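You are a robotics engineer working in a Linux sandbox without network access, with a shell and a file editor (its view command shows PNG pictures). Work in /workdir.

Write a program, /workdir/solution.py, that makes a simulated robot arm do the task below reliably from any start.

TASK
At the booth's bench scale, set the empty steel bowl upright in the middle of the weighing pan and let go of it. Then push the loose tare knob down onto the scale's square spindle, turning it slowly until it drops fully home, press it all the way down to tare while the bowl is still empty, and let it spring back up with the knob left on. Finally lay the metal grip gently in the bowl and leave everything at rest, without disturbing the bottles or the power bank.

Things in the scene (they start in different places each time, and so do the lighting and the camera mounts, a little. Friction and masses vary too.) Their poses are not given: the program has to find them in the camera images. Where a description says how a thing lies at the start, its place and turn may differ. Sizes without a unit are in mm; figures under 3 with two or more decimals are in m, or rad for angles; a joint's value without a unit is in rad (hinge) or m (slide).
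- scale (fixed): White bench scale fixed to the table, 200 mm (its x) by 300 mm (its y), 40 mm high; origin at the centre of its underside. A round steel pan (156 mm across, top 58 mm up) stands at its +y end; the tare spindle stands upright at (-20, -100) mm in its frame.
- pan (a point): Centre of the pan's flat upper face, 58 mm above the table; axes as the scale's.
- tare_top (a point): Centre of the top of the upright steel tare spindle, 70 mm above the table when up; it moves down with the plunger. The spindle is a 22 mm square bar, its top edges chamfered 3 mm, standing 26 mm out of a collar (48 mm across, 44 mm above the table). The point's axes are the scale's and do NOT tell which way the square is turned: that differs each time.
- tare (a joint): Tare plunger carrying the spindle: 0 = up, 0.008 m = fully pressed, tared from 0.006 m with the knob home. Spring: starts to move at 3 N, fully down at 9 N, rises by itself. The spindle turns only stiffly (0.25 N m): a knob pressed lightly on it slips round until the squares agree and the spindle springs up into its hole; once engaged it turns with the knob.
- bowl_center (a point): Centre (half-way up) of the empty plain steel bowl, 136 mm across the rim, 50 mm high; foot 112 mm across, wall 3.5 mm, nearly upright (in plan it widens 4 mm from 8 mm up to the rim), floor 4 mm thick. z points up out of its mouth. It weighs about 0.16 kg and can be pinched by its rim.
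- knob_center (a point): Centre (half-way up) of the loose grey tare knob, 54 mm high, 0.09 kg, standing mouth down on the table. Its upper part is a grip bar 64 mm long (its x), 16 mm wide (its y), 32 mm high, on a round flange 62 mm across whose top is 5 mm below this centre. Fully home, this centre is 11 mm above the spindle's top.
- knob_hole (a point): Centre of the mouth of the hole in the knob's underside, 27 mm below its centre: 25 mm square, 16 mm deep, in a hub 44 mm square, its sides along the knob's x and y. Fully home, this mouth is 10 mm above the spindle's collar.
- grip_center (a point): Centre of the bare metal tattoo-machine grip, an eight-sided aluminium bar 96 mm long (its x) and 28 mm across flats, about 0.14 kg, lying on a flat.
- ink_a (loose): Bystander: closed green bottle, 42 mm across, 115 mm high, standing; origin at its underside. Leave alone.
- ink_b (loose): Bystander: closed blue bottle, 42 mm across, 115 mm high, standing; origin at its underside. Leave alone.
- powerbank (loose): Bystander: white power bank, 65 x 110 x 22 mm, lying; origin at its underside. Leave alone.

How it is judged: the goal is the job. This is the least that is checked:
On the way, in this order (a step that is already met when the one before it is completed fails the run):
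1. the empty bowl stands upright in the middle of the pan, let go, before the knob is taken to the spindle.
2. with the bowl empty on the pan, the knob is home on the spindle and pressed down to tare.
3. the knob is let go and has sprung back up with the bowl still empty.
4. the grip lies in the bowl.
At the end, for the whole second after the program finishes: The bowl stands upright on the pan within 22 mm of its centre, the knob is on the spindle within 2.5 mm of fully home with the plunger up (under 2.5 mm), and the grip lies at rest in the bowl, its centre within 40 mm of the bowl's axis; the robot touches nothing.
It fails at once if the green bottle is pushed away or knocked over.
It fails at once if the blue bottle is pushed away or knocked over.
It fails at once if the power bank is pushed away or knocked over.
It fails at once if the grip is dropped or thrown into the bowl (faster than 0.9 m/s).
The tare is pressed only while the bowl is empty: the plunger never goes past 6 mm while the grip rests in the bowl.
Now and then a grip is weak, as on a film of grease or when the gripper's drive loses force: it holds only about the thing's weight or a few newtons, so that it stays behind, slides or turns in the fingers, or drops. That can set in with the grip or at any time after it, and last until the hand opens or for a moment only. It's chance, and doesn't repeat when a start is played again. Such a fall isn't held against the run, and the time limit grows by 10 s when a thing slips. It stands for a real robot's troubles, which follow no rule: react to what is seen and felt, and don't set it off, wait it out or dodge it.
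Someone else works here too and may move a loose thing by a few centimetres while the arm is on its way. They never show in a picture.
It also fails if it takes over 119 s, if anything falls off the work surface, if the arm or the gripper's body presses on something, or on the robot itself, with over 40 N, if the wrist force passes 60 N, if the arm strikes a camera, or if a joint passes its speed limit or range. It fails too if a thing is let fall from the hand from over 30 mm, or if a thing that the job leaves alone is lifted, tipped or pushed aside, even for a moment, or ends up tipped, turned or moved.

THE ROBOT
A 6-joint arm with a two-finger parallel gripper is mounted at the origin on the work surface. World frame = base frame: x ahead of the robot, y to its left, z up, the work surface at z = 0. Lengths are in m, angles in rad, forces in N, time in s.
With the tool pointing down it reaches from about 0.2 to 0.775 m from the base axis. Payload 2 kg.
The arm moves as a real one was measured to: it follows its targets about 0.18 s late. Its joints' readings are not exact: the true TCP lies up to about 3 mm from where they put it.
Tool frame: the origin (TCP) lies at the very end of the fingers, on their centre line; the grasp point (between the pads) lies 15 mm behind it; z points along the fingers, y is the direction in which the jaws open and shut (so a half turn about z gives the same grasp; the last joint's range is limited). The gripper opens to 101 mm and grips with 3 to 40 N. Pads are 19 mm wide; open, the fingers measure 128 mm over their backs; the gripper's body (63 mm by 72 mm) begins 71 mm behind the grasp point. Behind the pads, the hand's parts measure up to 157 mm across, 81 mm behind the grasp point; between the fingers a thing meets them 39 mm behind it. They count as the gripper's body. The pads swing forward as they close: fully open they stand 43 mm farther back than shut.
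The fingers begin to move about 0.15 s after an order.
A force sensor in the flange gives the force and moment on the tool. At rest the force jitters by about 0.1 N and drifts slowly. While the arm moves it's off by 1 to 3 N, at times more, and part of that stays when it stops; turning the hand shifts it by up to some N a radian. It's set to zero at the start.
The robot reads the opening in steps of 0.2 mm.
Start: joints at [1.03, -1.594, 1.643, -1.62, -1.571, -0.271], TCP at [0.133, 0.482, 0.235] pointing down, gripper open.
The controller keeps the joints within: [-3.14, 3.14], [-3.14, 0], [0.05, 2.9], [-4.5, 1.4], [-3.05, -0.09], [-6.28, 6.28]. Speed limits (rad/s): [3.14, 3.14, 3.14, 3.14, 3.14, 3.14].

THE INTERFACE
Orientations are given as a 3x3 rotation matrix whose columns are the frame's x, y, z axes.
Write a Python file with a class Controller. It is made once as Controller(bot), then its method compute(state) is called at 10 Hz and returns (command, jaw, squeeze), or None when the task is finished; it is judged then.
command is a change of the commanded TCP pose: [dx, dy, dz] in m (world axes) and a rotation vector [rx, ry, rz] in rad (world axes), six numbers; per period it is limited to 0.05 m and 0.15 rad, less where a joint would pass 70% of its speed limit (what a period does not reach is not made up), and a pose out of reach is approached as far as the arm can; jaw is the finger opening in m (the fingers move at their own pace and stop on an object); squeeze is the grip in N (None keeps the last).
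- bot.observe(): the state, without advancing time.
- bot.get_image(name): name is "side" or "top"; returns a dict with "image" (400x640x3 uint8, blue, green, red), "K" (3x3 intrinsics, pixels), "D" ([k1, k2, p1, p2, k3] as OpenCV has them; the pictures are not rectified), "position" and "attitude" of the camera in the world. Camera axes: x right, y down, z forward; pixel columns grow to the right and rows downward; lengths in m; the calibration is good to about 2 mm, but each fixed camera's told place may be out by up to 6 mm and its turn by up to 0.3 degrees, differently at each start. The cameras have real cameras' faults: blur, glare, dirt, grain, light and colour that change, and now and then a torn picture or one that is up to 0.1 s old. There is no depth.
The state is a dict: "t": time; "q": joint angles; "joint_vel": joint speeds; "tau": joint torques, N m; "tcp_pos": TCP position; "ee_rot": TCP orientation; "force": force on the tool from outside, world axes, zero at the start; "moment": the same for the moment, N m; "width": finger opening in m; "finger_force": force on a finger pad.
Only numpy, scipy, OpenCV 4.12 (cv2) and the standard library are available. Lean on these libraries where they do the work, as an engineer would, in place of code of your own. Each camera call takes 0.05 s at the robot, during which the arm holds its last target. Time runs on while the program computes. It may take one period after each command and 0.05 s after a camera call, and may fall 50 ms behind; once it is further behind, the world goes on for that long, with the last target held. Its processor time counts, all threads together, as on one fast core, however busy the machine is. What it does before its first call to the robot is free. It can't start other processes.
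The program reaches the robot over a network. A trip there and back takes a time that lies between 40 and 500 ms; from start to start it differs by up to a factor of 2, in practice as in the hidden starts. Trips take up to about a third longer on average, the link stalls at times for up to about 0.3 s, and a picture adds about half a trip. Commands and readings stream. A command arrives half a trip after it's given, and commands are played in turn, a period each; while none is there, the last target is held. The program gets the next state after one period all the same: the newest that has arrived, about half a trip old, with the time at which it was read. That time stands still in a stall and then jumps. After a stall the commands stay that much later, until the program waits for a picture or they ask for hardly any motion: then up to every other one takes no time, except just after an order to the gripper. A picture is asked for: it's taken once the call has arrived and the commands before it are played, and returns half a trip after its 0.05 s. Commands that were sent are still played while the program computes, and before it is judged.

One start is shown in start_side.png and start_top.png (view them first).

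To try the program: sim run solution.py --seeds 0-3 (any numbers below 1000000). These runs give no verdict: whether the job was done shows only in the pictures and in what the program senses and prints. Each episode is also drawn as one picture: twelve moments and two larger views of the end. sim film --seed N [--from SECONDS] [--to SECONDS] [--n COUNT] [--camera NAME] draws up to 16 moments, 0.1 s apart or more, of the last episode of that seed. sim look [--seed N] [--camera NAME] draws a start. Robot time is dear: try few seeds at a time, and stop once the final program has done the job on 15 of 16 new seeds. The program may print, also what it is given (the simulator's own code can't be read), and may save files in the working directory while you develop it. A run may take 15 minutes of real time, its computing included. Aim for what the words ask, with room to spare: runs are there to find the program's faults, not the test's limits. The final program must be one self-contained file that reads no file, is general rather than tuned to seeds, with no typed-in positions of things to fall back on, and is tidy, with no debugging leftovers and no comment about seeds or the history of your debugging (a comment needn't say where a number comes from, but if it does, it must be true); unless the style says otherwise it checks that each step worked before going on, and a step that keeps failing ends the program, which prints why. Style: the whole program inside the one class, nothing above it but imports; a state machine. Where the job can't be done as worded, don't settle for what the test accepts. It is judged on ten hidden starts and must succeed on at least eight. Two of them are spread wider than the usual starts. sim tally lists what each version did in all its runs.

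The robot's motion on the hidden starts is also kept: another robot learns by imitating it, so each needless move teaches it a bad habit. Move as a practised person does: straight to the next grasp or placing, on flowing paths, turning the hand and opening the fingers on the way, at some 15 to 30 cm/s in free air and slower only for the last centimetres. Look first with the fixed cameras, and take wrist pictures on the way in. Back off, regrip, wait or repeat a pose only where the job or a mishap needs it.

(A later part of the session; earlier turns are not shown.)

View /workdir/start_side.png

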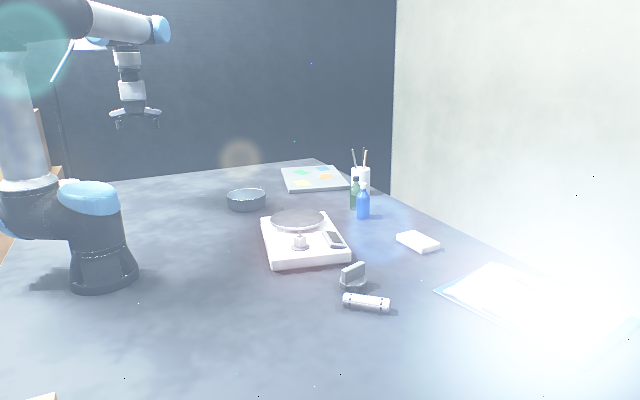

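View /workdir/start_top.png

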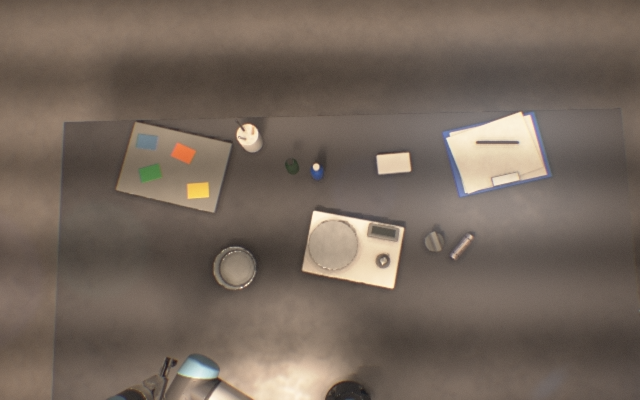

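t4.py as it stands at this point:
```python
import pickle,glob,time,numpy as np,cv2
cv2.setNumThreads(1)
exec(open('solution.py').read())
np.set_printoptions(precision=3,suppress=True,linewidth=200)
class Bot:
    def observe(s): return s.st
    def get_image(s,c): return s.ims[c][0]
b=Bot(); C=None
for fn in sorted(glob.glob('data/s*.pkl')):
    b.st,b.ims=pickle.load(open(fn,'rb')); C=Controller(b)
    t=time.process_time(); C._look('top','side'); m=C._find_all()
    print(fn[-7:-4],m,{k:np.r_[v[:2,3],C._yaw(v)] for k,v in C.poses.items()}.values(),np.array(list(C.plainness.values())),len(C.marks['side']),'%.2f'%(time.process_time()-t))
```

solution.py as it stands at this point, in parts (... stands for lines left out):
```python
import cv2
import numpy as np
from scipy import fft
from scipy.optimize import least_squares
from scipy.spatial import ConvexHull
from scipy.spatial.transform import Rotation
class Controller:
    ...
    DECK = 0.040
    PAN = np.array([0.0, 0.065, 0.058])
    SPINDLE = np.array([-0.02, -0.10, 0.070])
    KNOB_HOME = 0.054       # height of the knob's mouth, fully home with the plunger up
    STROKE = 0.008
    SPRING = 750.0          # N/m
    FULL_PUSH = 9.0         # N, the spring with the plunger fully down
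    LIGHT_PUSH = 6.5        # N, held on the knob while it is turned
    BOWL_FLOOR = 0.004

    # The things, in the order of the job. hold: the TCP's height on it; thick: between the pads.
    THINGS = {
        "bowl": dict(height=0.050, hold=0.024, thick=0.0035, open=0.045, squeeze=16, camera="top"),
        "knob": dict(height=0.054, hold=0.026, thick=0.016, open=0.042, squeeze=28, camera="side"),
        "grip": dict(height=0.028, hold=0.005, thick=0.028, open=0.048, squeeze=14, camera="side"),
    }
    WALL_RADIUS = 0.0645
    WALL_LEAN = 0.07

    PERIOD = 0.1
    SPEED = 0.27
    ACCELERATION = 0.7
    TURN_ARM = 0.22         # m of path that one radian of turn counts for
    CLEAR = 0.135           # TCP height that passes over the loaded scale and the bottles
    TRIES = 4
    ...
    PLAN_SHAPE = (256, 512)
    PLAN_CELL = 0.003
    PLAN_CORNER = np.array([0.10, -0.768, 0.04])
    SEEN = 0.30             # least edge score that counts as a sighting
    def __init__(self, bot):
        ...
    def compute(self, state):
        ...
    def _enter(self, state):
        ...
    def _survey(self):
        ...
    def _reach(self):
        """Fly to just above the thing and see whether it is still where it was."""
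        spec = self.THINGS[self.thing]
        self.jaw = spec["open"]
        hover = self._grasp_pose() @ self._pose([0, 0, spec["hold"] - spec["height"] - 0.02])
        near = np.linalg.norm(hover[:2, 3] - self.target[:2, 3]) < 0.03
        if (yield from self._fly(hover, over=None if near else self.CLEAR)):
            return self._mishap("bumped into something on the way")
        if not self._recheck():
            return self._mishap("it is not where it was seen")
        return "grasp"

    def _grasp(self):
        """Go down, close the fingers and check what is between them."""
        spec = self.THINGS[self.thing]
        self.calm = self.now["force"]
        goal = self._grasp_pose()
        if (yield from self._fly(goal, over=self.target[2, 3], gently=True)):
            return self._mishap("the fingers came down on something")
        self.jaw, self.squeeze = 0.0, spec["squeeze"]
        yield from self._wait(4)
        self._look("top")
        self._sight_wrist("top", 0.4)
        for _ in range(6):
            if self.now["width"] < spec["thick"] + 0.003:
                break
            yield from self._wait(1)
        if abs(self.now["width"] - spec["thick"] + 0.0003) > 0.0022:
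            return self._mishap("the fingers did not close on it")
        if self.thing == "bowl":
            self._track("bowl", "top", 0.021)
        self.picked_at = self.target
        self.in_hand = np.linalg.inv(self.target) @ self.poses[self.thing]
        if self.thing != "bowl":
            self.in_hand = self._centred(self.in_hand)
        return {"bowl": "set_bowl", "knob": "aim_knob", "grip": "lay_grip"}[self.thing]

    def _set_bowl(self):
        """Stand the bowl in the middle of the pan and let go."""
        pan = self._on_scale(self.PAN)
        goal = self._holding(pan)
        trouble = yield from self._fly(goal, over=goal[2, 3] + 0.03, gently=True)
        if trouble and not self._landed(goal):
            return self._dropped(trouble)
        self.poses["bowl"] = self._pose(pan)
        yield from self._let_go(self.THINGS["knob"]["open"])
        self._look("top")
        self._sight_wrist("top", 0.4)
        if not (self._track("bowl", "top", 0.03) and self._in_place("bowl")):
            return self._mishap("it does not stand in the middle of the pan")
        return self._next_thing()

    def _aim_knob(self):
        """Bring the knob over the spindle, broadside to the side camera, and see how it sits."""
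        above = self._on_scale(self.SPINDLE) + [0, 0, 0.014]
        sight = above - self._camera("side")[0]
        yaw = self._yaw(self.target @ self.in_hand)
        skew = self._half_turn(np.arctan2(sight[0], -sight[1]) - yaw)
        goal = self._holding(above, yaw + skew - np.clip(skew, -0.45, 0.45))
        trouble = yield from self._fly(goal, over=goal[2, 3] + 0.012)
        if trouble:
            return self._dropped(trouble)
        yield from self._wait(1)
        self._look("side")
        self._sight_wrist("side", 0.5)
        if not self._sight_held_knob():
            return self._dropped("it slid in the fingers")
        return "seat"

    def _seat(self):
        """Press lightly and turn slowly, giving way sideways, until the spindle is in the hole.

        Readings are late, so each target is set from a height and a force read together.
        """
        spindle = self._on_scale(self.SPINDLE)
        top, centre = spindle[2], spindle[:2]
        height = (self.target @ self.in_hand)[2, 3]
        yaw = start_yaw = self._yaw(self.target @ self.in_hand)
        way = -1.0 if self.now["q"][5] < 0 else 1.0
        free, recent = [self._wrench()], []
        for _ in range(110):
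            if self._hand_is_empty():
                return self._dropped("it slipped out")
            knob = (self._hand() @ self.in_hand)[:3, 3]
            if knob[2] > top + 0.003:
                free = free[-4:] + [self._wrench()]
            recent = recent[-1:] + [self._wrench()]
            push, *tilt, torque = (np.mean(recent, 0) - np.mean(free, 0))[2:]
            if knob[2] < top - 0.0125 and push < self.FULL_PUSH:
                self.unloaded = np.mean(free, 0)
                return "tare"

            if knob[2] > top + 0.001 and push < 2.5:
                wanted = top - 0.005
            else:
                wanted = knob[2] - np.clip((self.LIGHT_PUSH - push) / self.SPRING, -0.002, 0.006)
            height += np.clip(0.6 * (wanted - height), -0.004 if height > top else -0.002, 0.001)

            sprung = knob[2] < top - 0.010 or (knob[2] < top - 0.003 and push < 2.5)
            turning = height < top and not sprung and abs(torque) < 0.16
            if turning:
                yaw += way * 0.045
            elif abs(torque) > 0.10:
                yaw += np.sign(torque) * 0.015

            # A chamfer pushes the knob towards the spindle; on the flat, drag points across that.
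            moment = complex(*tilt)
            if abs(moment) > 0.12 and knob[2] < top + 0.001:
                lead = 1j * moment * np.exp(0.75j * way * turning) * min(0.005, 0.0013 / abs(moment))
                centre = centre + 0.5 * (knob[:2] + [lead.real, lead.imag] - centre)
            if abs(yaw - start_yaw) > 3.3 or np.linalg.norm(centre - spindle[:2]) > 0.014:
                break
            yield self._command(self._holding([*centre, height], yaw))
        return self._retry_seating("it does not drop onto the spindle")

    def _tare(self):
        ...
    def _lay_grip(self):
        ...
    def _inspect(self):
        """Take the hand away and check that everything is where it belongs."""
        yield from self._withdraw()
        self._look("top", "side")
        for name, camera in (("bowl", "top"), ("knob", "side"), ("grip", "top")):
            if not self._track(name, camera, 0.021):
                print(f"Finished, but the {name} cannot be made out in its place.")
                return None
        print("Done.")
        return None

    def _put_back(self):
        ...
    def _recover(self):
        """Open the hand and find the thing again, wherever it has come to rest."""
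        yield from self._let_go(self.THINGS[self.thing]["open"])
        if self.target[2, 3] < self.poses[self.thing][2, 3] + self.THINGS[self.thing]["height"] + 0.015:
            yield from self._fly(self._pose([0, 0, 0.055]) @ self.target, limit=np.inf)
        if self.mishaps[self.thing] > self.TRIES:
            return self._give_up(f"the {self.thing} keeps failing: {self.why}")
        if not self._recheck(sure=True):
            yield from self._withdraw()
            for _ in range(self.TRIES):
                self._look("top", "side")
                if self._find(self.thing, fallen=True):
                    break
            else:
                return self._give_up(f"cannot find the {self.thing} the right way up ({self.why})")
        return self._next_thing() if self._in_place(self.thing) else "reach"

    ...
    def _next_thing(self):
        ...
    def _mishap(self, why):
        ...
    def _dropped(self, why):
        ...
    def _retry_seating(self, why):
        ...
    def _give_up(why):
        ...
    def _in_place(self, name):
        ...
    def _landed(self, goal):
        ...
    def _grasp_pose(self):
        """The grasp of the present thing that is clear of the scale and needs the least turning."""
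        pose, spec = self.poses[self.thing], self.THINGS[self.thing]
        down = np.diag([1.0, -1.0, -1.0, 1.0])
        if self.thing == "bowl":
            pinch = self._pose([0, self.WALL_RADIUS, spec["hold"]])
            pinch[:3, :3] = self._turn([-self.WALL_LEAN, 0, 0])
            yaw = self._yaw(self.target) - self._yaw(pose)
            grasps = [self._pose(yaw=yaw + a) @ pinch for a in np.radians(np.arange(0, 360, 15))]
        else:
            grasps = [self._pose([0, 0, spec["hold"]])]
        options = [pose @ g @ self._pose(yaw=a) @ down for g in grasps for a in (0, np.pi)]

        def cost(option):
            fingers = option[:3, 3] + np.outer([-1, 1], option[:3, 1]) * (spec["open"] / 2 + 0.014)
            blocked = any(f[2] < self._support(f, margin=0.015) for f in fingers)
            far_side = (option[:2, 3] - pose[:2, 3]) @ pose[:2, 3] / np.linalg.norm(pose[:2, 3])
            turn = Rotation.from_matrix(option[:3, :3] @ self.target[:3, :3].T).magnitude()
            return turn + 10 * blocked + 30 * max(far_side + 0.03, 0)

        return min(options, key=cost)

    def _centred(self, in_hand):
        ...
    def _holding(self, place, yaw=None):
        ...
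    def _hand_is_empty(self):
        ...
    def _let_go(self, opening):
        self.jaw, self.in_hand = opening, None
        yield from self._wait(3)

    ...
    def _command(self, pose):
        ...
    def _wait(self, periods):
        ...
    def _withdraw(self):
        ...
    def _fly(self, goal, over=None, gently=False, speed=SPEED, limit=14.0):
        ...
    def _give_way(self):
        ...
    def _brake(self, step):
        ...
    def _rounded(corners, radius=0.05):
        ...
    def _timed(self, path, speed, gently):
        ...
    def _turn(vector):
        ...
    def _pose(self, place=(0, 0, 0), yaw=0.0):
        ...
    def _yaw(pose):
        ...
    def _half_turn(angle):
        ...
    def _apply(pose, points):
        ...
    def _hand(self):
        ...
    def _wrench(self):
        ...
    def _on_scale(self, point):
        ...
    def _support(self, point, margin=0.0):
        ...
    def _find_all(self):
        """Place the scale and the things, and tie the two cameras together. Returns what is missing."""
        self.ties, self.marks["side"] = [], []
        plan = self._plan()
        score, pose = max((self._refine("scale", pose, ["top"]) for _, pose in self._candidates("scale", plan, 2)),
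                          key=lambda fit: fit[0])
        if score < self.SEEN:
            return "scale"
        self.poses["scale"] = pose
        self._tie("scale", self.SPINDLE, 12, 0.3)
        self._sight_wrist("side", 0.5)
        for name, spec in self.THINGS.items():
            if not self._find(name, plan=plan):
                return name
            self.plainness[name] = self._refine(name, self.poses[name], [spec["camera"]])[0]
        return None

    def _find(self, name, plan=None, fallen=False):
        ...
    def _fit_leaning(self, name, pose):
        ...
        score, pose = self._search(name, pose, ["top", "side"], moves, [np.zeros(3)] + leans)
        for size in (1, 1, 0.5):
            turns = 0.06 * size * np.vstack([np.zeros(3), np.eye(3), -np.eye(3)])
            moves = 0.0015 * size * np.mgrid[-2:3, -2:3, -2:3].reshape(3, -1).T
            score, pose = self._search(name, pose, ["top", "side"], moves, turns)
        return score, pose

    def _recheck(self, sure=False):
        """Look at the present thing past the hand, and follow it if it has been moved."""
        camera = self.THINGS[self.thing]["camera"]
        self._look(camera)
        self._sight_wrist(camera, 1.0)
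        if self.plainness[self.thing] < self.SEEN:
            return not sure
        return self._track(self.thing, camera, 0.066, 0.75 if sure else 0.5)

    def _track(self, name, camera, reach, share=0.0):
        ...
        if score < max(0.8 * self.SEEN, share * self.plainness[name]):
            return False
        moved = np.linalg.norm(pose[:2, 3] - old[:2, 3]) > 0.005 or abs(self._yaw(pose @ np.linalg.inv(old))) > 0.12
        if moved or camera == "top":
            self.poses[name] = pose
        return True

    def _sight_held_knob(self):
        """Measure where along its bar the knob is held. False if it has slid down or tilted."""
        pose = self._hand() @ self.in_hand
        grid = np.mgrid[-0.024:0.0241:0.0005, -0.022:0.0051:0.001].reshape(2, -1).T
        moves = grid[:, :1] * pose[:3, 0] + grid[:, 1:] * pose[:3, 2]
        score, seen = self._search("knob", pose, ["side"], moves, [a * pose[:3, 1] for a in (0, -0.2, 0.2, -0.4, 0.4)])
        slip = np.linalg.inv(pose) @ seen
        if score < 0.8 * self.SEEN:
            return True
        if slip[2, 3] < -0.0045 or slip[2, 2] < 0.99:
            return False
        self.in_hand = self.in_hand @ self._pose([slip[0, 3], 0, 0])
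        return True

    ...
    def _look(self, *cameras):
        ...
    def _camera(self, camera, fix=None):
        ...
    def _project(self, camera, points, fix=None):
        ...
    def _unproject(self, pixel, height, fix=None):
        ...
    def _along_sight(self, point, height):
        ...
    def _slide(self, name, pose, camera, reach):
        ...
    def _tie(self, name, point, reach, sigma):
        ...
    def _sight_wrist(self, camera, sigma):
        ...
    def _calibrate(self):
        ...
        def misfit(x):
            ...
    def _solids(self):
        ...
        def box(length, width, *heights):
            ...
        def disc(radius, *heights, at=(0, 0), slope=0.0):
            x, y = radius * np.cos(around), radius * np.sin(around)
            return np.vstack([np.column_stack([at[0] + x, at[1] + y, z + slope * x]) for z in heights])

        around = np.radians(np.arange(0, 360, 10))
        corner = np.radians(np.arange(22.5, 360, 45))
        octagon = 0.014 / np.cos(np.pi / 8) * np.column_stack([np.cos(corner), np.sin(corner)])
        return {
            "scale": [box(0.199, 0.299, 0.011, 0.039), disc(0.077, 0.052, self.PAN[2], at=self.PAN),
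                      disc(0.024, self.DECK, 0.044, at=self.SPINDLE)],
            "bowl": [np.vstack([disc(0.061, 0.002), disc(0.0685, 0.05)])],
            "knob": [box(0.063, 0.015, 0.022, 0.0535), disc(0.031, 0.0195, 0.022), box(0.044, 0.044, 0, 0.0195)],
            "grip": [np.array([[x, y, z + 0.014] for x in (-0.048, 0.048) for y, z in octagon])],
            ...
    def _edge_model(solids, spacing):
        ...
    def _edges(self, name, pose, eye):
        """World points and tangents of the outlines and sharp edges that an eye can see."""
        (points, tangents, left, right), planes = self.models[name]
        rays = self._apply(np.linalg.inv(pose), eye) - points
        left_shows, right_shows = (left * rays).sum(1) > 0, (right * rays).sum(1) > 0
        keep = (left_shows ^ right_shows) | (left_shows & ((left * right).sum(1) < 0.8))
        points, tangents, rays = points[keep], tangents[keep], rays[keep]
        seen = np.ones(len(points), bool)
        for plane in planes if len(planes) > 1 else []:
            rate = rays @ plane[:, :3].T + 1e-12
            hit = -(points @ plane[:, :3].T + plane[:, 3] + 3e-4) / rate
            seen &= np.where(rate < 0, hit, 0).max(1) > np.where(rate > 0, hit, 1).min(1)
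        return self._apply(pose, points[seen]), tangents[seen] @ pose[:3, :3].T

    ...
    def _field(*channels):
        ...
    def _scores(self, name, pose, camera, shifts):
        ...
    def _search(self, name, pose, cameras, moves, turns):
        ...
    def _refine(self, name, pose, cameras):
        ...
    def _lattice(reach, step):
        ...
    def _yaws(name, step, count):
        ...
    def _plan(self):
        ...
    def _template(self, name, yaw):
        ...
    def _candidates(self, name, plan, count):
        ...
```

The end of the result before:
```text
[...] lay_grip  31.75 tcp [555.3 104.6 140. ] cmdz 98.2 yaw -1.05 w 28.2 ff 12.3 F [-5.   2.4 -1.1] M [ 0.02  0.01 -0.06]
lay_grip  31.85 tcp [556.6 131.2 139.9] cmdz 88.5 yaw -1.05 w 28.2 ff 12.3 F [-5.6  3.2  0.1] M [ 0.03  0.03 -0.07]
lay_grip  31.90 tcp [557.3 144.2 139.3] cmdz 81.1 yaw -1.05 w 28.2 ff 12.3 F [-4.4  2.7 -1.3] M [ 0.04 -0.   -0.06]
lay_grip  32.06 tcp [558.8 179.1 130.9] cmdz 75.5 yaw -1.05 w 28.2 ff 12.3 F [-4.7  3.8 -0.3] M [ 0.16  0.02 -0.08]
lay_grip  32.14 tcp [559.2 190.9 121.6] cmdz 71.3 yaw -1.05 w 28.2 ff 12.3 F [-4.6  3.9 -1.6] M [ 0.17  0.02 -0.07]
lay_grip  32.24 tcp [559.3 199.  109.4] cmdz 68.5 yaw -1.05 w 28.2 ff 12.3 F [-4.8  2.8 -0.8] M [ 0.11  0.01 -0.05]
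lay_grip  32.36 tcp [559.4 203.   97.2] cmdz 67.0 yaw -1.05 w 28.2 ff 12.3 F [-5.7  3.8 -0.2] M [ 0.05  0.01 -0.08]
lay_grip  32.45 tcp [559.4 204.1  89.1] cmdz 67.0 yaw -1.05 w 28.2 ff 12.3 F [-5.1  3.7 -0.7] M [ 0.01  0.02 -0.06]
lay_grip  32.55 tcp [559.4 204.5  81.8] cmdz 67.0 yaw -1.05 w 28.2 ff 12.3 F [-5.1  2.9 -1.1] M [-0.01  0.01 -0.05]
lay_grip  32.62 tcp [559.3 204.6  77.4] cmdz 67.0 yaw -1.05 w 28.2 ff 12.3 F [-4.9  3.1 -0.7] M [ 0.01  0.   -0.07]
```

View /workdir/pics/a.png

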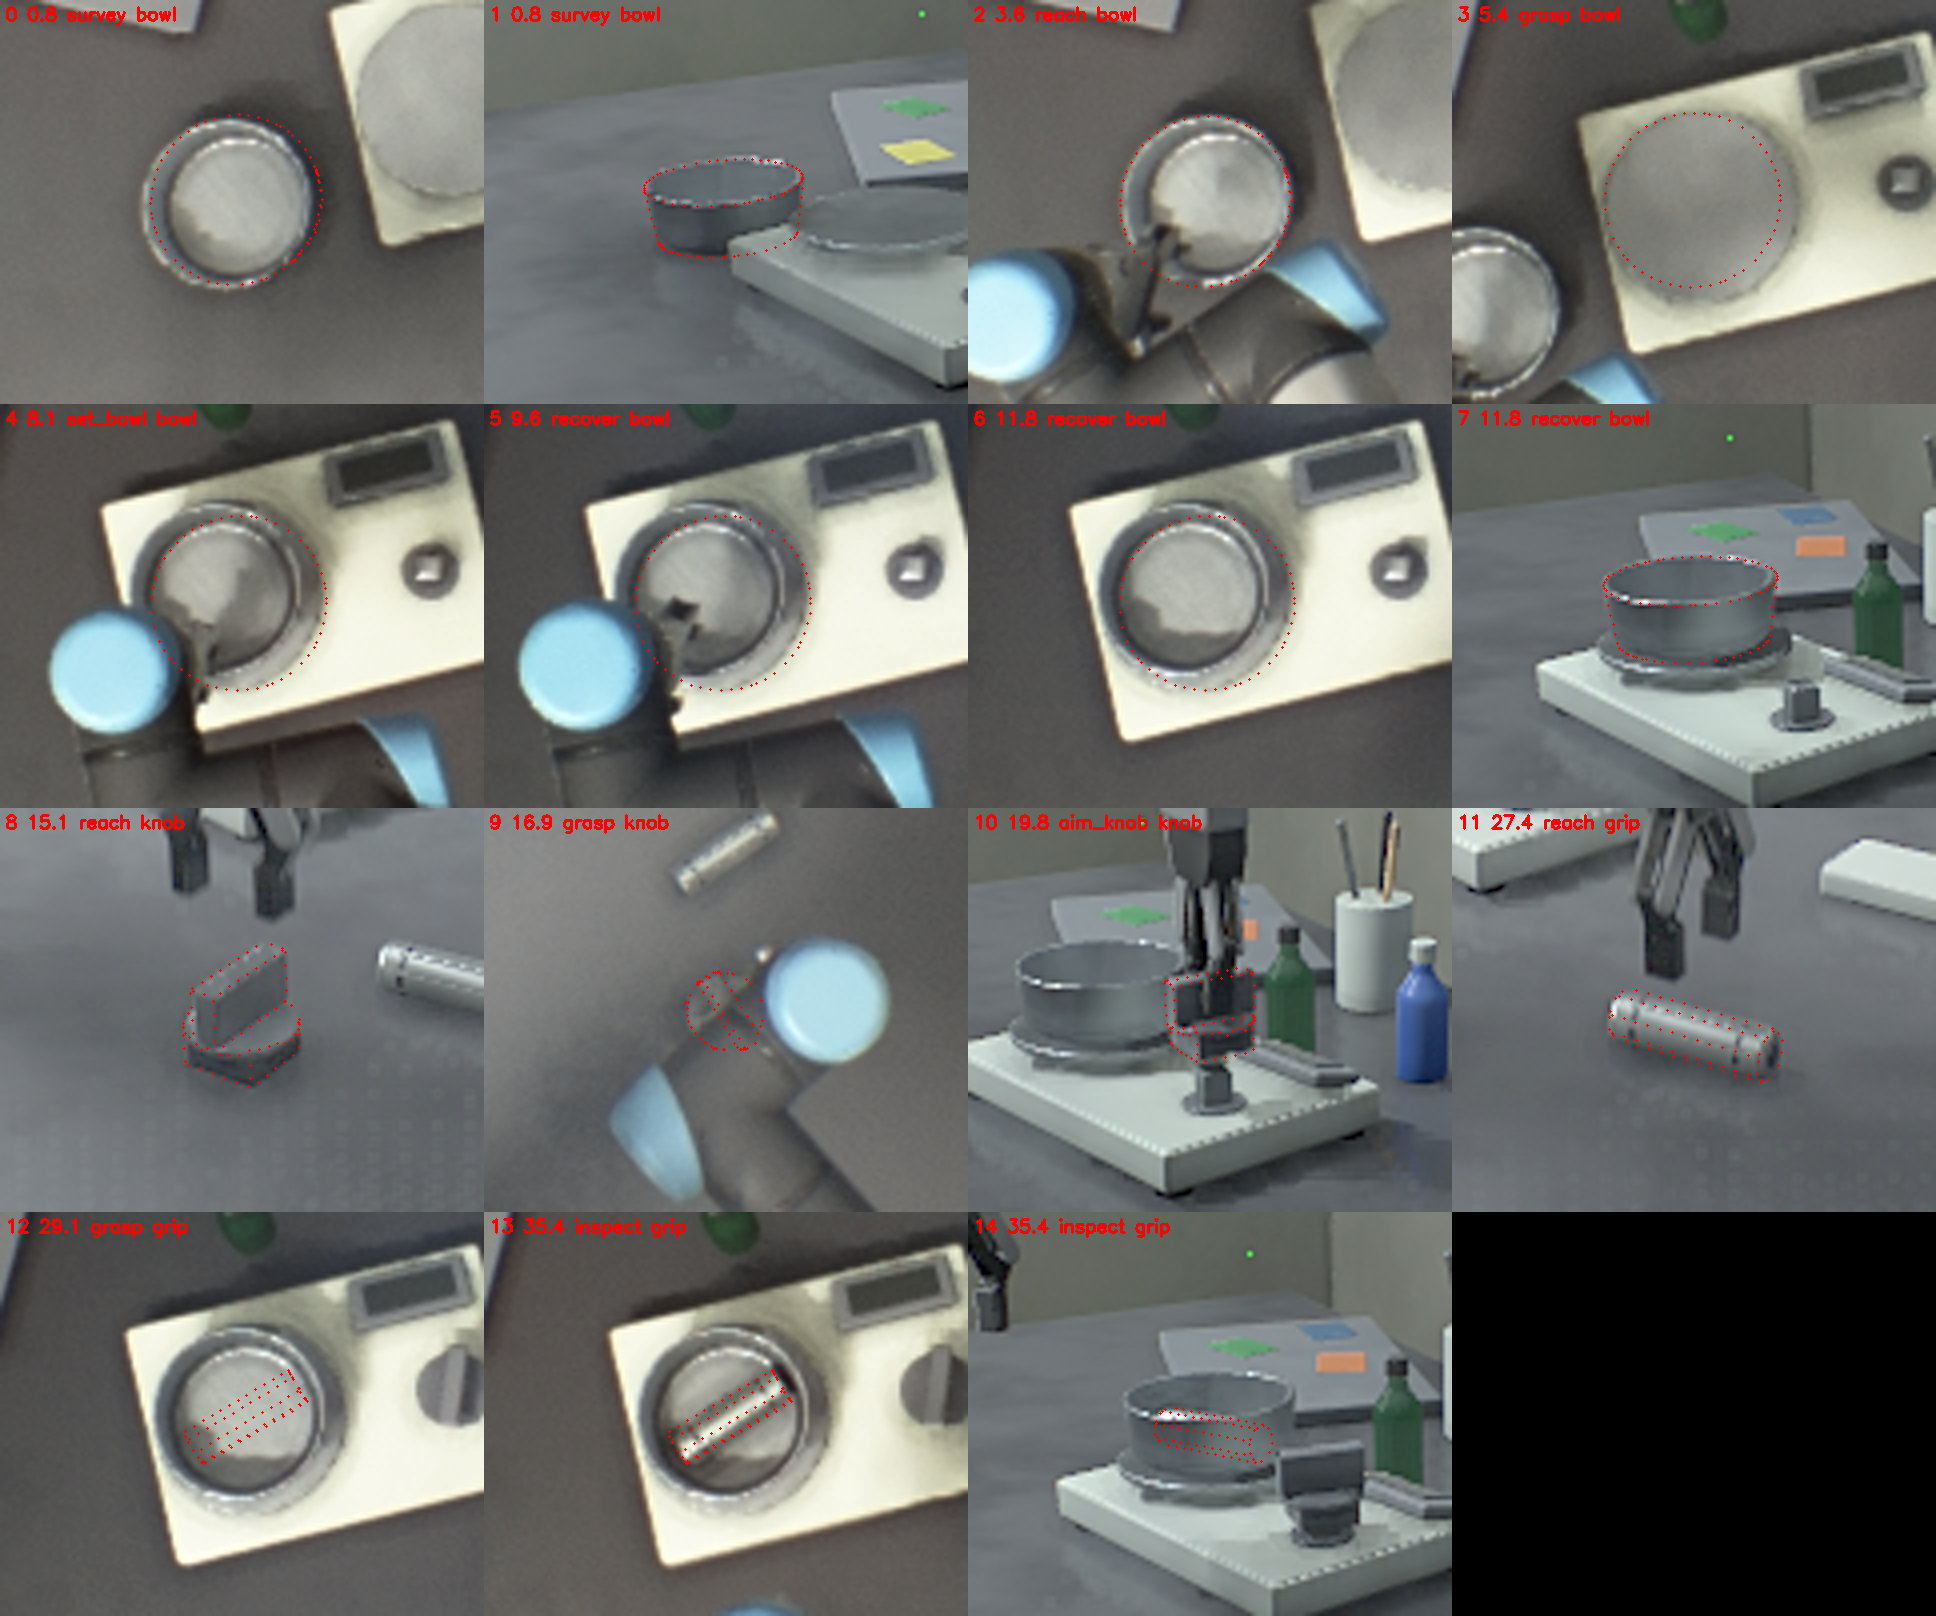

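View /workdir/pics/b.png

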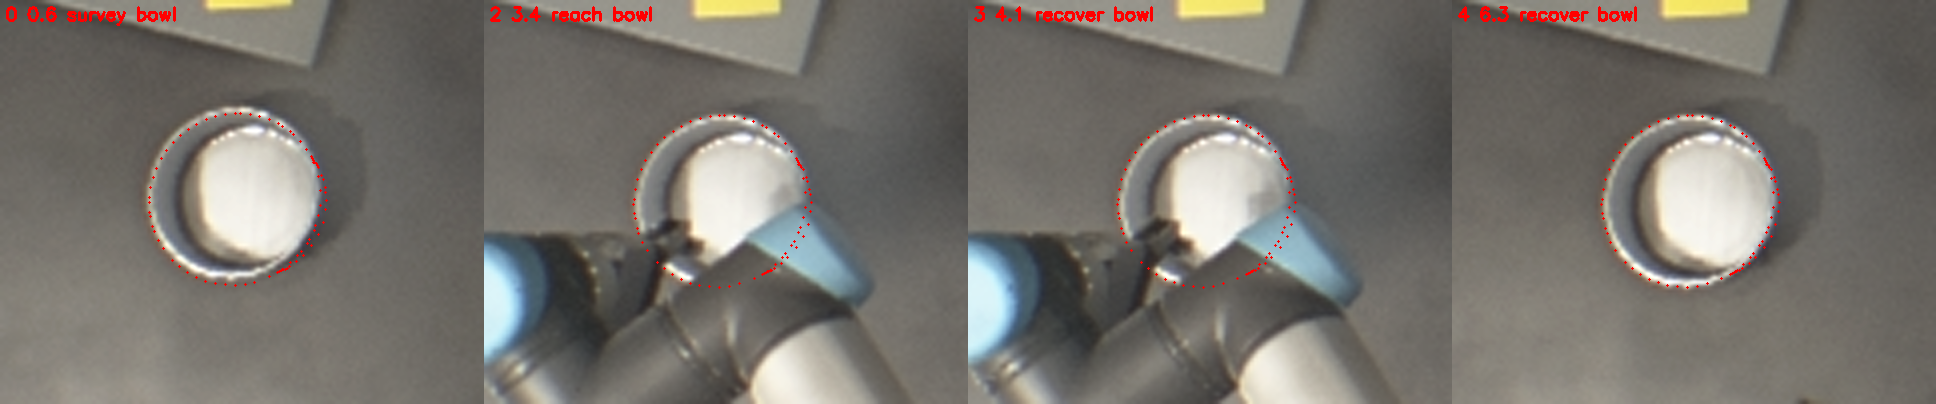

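```bash
cd /workdir; python3 - <<'E'
s=open('solution.py').read()
def rep(a,b,n=1):
    global s
    assert s.count(a)>=1,a
    s=s.replace(a,b)
rep('''            "bowl": [np.vstack([disc(0.061, 0.002), disc(0.0685, 0.05)])],
''','''            "bowl": [np.vstack([disc(0.061, 0.002), disc(0.0685, 0.05)])],
            "bowl from above": [disc(0.0685, 0.0495, 0.05), disc(0.054, 0.0035, 0.004)],
''')
rep('''        (points, tangents, left, right), planes = self.models[name]
        rays = self._apply(np.linalg.inv(pose), eye) - points
''','''        eye = self._apply(np.linalg.inv(pose), eye)
        inside = name == "bowl" and eye[2] > np.hypot(*eye[:2])
        (points, tangents, left, right), planes = self.models["bowl from above" if inside else name]
        rays = eye - points
''')
rep('for plane in planes if len(planes) > 1 else []:','for plane in [] if inside else planes:')
a=s.index('    def _recheck'); b=s.index('    def _sight_held_knob')
s=s[:a]+'''    def _recheck(self):
        """Look at the present thing past the hand; if it has moved, look again and follow it."""
        name, cameras = self.thing, self.THINGS[self.thing]["cameras"]
        self._look(cameras[0])
        if name == "bowl":
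            self._sight_wrist("top", 1.5)
        if self.plainness[name] < self.SEEN and not self.mishaps[name]:
            return True
        old = self.poses[name]
        seen = self._track(name, cameras[:1], 0.066)
        if seen is not None and np.linalg.norm(seen[:2, 3] - old[:2, 3]) < 0.006:
            if abs(self._yaw(seen @ np.linalg.inv(old))) < 0.13:
                return True
        self._look(cameras[-1])
        seen = self._track(name, cameras, 0.066, 0.55 * self.plainness[name] if name != "bowl" else 0.4)
        if seen is not None:
            self.poses[name] = seen
        return seen is not None

    def _track(self, name, cameras, reach, least=0.0):
        """A thing's pose near its last place in the latest pictures, or None if it does not show."""
        _, pose = self._search(name, self.poses[name], cameras, self._lattice(reach, 0.003), self._yaws(name, 0.15, 4))
        score, pose = self._refine(name, pose, cameras)
        return pose if score > max(least, 0.85 * self.SEEN) else None

    def _follow_bowl(self, camera, reach):
        seen = self._track("bowl", [camera], reach)
        if seen is not None:
            self.poses["bowl"] = seen
        return seen is not None

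'''+s[b:]
rep('camera="top"','cameras=("top", "side")'); rep('camera="side"','cameras=("side",)')
rep('[spec["camera"]])[0]','spec["cameras"][:1])[0]')
rep('''        if self.thing == "bowl":
            self._track("bowl", "top", 0.021)
''','''        self._follow_bowl("top", 0.015)
''')
rep('''        self._look("top")
        self._sight_wrist("top", 0.4)
        if not (self._track("bowl", "top", 0.03) and self._in_place("bowl")):''','''        self._look("side")
        self._sight_wrist("side", 0.5)
        if not (self._follow_bowl("side", 0.03) and self._in_place("bowl")):''')
rep('if not self._track(name, camera, 0.021):','if self._track(name, [camera], 0.021) is None:')
rep('if not self._recheck(sure=True):','if not self._recheck():')
rep('''        self.jaw, self.in_hand = opening, None
        yield from self._wait(3)''','''        yield from self._wait(1)
        self.jaw, self.in_hand = opening, None
        yield from self._wait(2)''')
rep('min(0.005, 0.0013 / abs(moment))','min(0.005, (0.0006 if sprung else 0.0013) / abs(moment))')
open('solution.py','w').write(s)
E
cat > t7.py <<'E'
import pickle,sys,numpy as np,cv2,glob
exec(open('solution.py').read())
np.set_printoptions(precision=1,suppress=True,linewidth=200)
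class Bot:
    def observe(s): return s.st
    def get_image(s,c): return s.im
b=Bot(); b.st=pickle.load(open('data/s000.pkl','rb'))[0]; C=Controller(b)
for fn,idx in (('data/r218753_567_046.pkl',(2,3,4,5)),('data/r218770_574_141.pkl',(2,3,4,5,6,7,9,10,12,13,14))):
    log,pics,ev=pickle.load(open(fn,'rb'))
    for i in idx:
        p=pics[i]; b.im=p['shot']; C._look(p['cam']); C.fix=pics[-1]['fix']; C.poses=p['poses']
        s,q=C._search('bowl',p['poses']['bowl'],[p['cam']],C._lattice(.04,.003),[np.zeros(3)]); s,q=C._refine('bowl',q,[p['cam']])
        print(i,p['cam'],'%.2f'%s,q[:3,3]*1e3,C._on_scale(C.PAN)*1e3)
E
python3 t7.py; OMP_NUM_THREADS=1 OPENBLAS_NUM_THREADS=1 python3 t4.py | sed 's/array//g;s/dict_values//' | cut -c1-70,115-
```

```text
2 top 0.40 [539.9 486.   -0. ] [584.8  18.7  58. ]
3 top 0.40 [539.2 483.9   0. ] [582.8  14.9  58. ]
4 top 0.95 [517.  473.9   0. ] [582.9  16.4  58. ]
5 side 0.73 [513.  466.6   0. ] [582.9  16.4  58. ]
2 top 0.68 [479.3 388.7  -0. ] [558.8 207.7  58. ]
3 top 0.68 [479.2 388.4   0. ] [559.1 203.   58. ]
4 top 0.53 [563.1 206.4  58. ] [559.6 205.4  58. ]
5 top 0.62 [562.5 206.7  58. ] [560.2 205.2  58. ]
6 top 0.84 [563.1 206.3  58. ] [560.3 205.3  58. ]
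7 side 0.59 [555.6 200.8  58. ] [560.3 205.3  58. ]
9 top 0.84 [563.1 206.4  58. ] [560.5 205.   58. ]
10 side 0.51 [553.9 203.3  58. ] [560.5 204.9  58. ]
12 top 0.84 [563.1 206.3  58. ] [560.2 204.9  58. ]
13 top 0.73 [563.9 205.6  58. ] [560.2 204.9  58. ]
14 side 0.55 [556.4 201.3  58. ] [560.2 204.9  58. ]
000 None ([([0.573, 0.144, 0.227]), ([0.478, 0.391, 0.   ]), ([ 0.402,)]) [0.935 0.714 0.485] 1 0.75
001 None ([([ 0.569, -0.044, -0.24 ]), ([0.518, 0.476, 0.   ]), ([ 0.529])]) [0.948 0.744 0.582] 1 0.52
002 None ([([ 0.518,  0.098, -0.203]), ([0.508, 0.377, 0.   ]), ([ 0.534])]) [0.865 0.858 0.596] 1 0.58
003 None ([([ 0.497,  0.122, -0.21 ]), ([0.509, 0.385, 0.   ]), ([ 0.424])]) [0.878 0.595 0.495] 1 0.58
004 None ([([0.575, 0.08 , 0.037]), ([0.421, 0.429, 0.   ]), ([ 0.625,)]) [0.826 0.931 0.535] 1 0.81
005 None ([([ 0.606,  0.029, -0.107]), ([0.543, 0.323, 0.   ]), ([ 0.367])]) [0.898 0.853 0.664] 1 0.75
006 None ([([ 0.613,  0.112, -0.052]), ([0.438, 0.477, 0.   ]), ([ 0.454])]) [0.896 0.683 0.399] 1 0.63
007 None ([([0.637, 0.106, 0.149]), ([0.521, 0.454, 0.   ]), ([ 0.321,)]) [0.943 0.887 0.494] 1 0.68
008 None ([([ 0.491,  0.141, -0.137]), ([0.396, 0.417, 0.   ]), ([ 0.476])]) [0.904 0.796 0.539] 1 0.56
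009 None ([([ 0.63 , -0.103,  0.139]), ([0.433, 0.512, 0.   ]), ([ 0.599])]) [0.836 0.77  0.622] 1 0.49
010 None ([([ 0.508,  0.11 , -0.233]), ([0.45 , 0.438, 0.   ]), ([ 0.402])]) [0.902 0.831 0.495] 1 0.60
011 None ([([ 0.601,  0.072, -0.173]), ([0.356, 0.33 , 0.   ]), ([ 0.526])]) [0.838 0.821 0.45 ] 1 0.56
012 None ([([ 0.557, -0.041, -0.122]), ([0.481, 0.282, 0.   ]), ([ 0.691])]) [1.021 0.703 0.601] 1 0.57
013 None ([([ 0.535,  0.072, -0.167]), ([0.478, 0.37 , 0.   ]), ([ 0.601])]) [0.958 0.781 0.541] 1 0.90
014 None ([([ 0.549,  0.066, -0.076]), ([0.461, 0.365, 0.   ]), ([ 0.591])]) [0.846 0.737 0.496] 1 0.88
015 None ([([ 0.511,  0.037, -0.228]), ([0.385, 0.32 , 0.   ]), ([ 0.572])]) [0.967 0.691 0.455] 1 0.60
016 None ([([ 0.616, -0.071,  0.179]), ([0.545, 0.312, 0.   ]), ([ 0.574])]) [0.903 0.556 0.482] 1 0.61
017 None ([([ 0.572,  0.039, -0.064]), ([0.415, 0.399, 0.   ]), ([ 0.535])]) [0.884 0.635 0.459] 1 0.63
018 None ([([ 0.627, -0.067,  0.021]), ([0.501, 0.263, 0.   ]), ([ 0.354])]) [0.916 0.857 0.511] 1 0.51
019 None ([([ 0.592,  0.043, -0.215]), ([0.492, 0.482, 0.   ]), ([ 0.496])]) [0.948 0.74  0.442] 1 0.51
020 None ([([ 0.582, -0.031, -0.206]), ([0.571, 0.296, 0.   ]), ([ 0.472])]) [0.934 0.811 0.52 ] 1 0.73
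021 None ([([ 0.659,  0.079, -0.207]), ([0.457, 0.295, 0.   ]), ([ 0.5  ])]) [0.956 0.659 0.44 ] 1 0.75
022 None ([([0.543, 0.023, 0.073]), ([0.508, 0.298, 0.   ]), ([ 0.656,)]) [0.938 0.802 0.551] 1 0.74
023 None ([([ 0.662,  0.015, -0.201]), ([0.432, 0.349, 0.   ]), ([ 0.333])]) [0.98  0.804 0.548] 1 0.75
```

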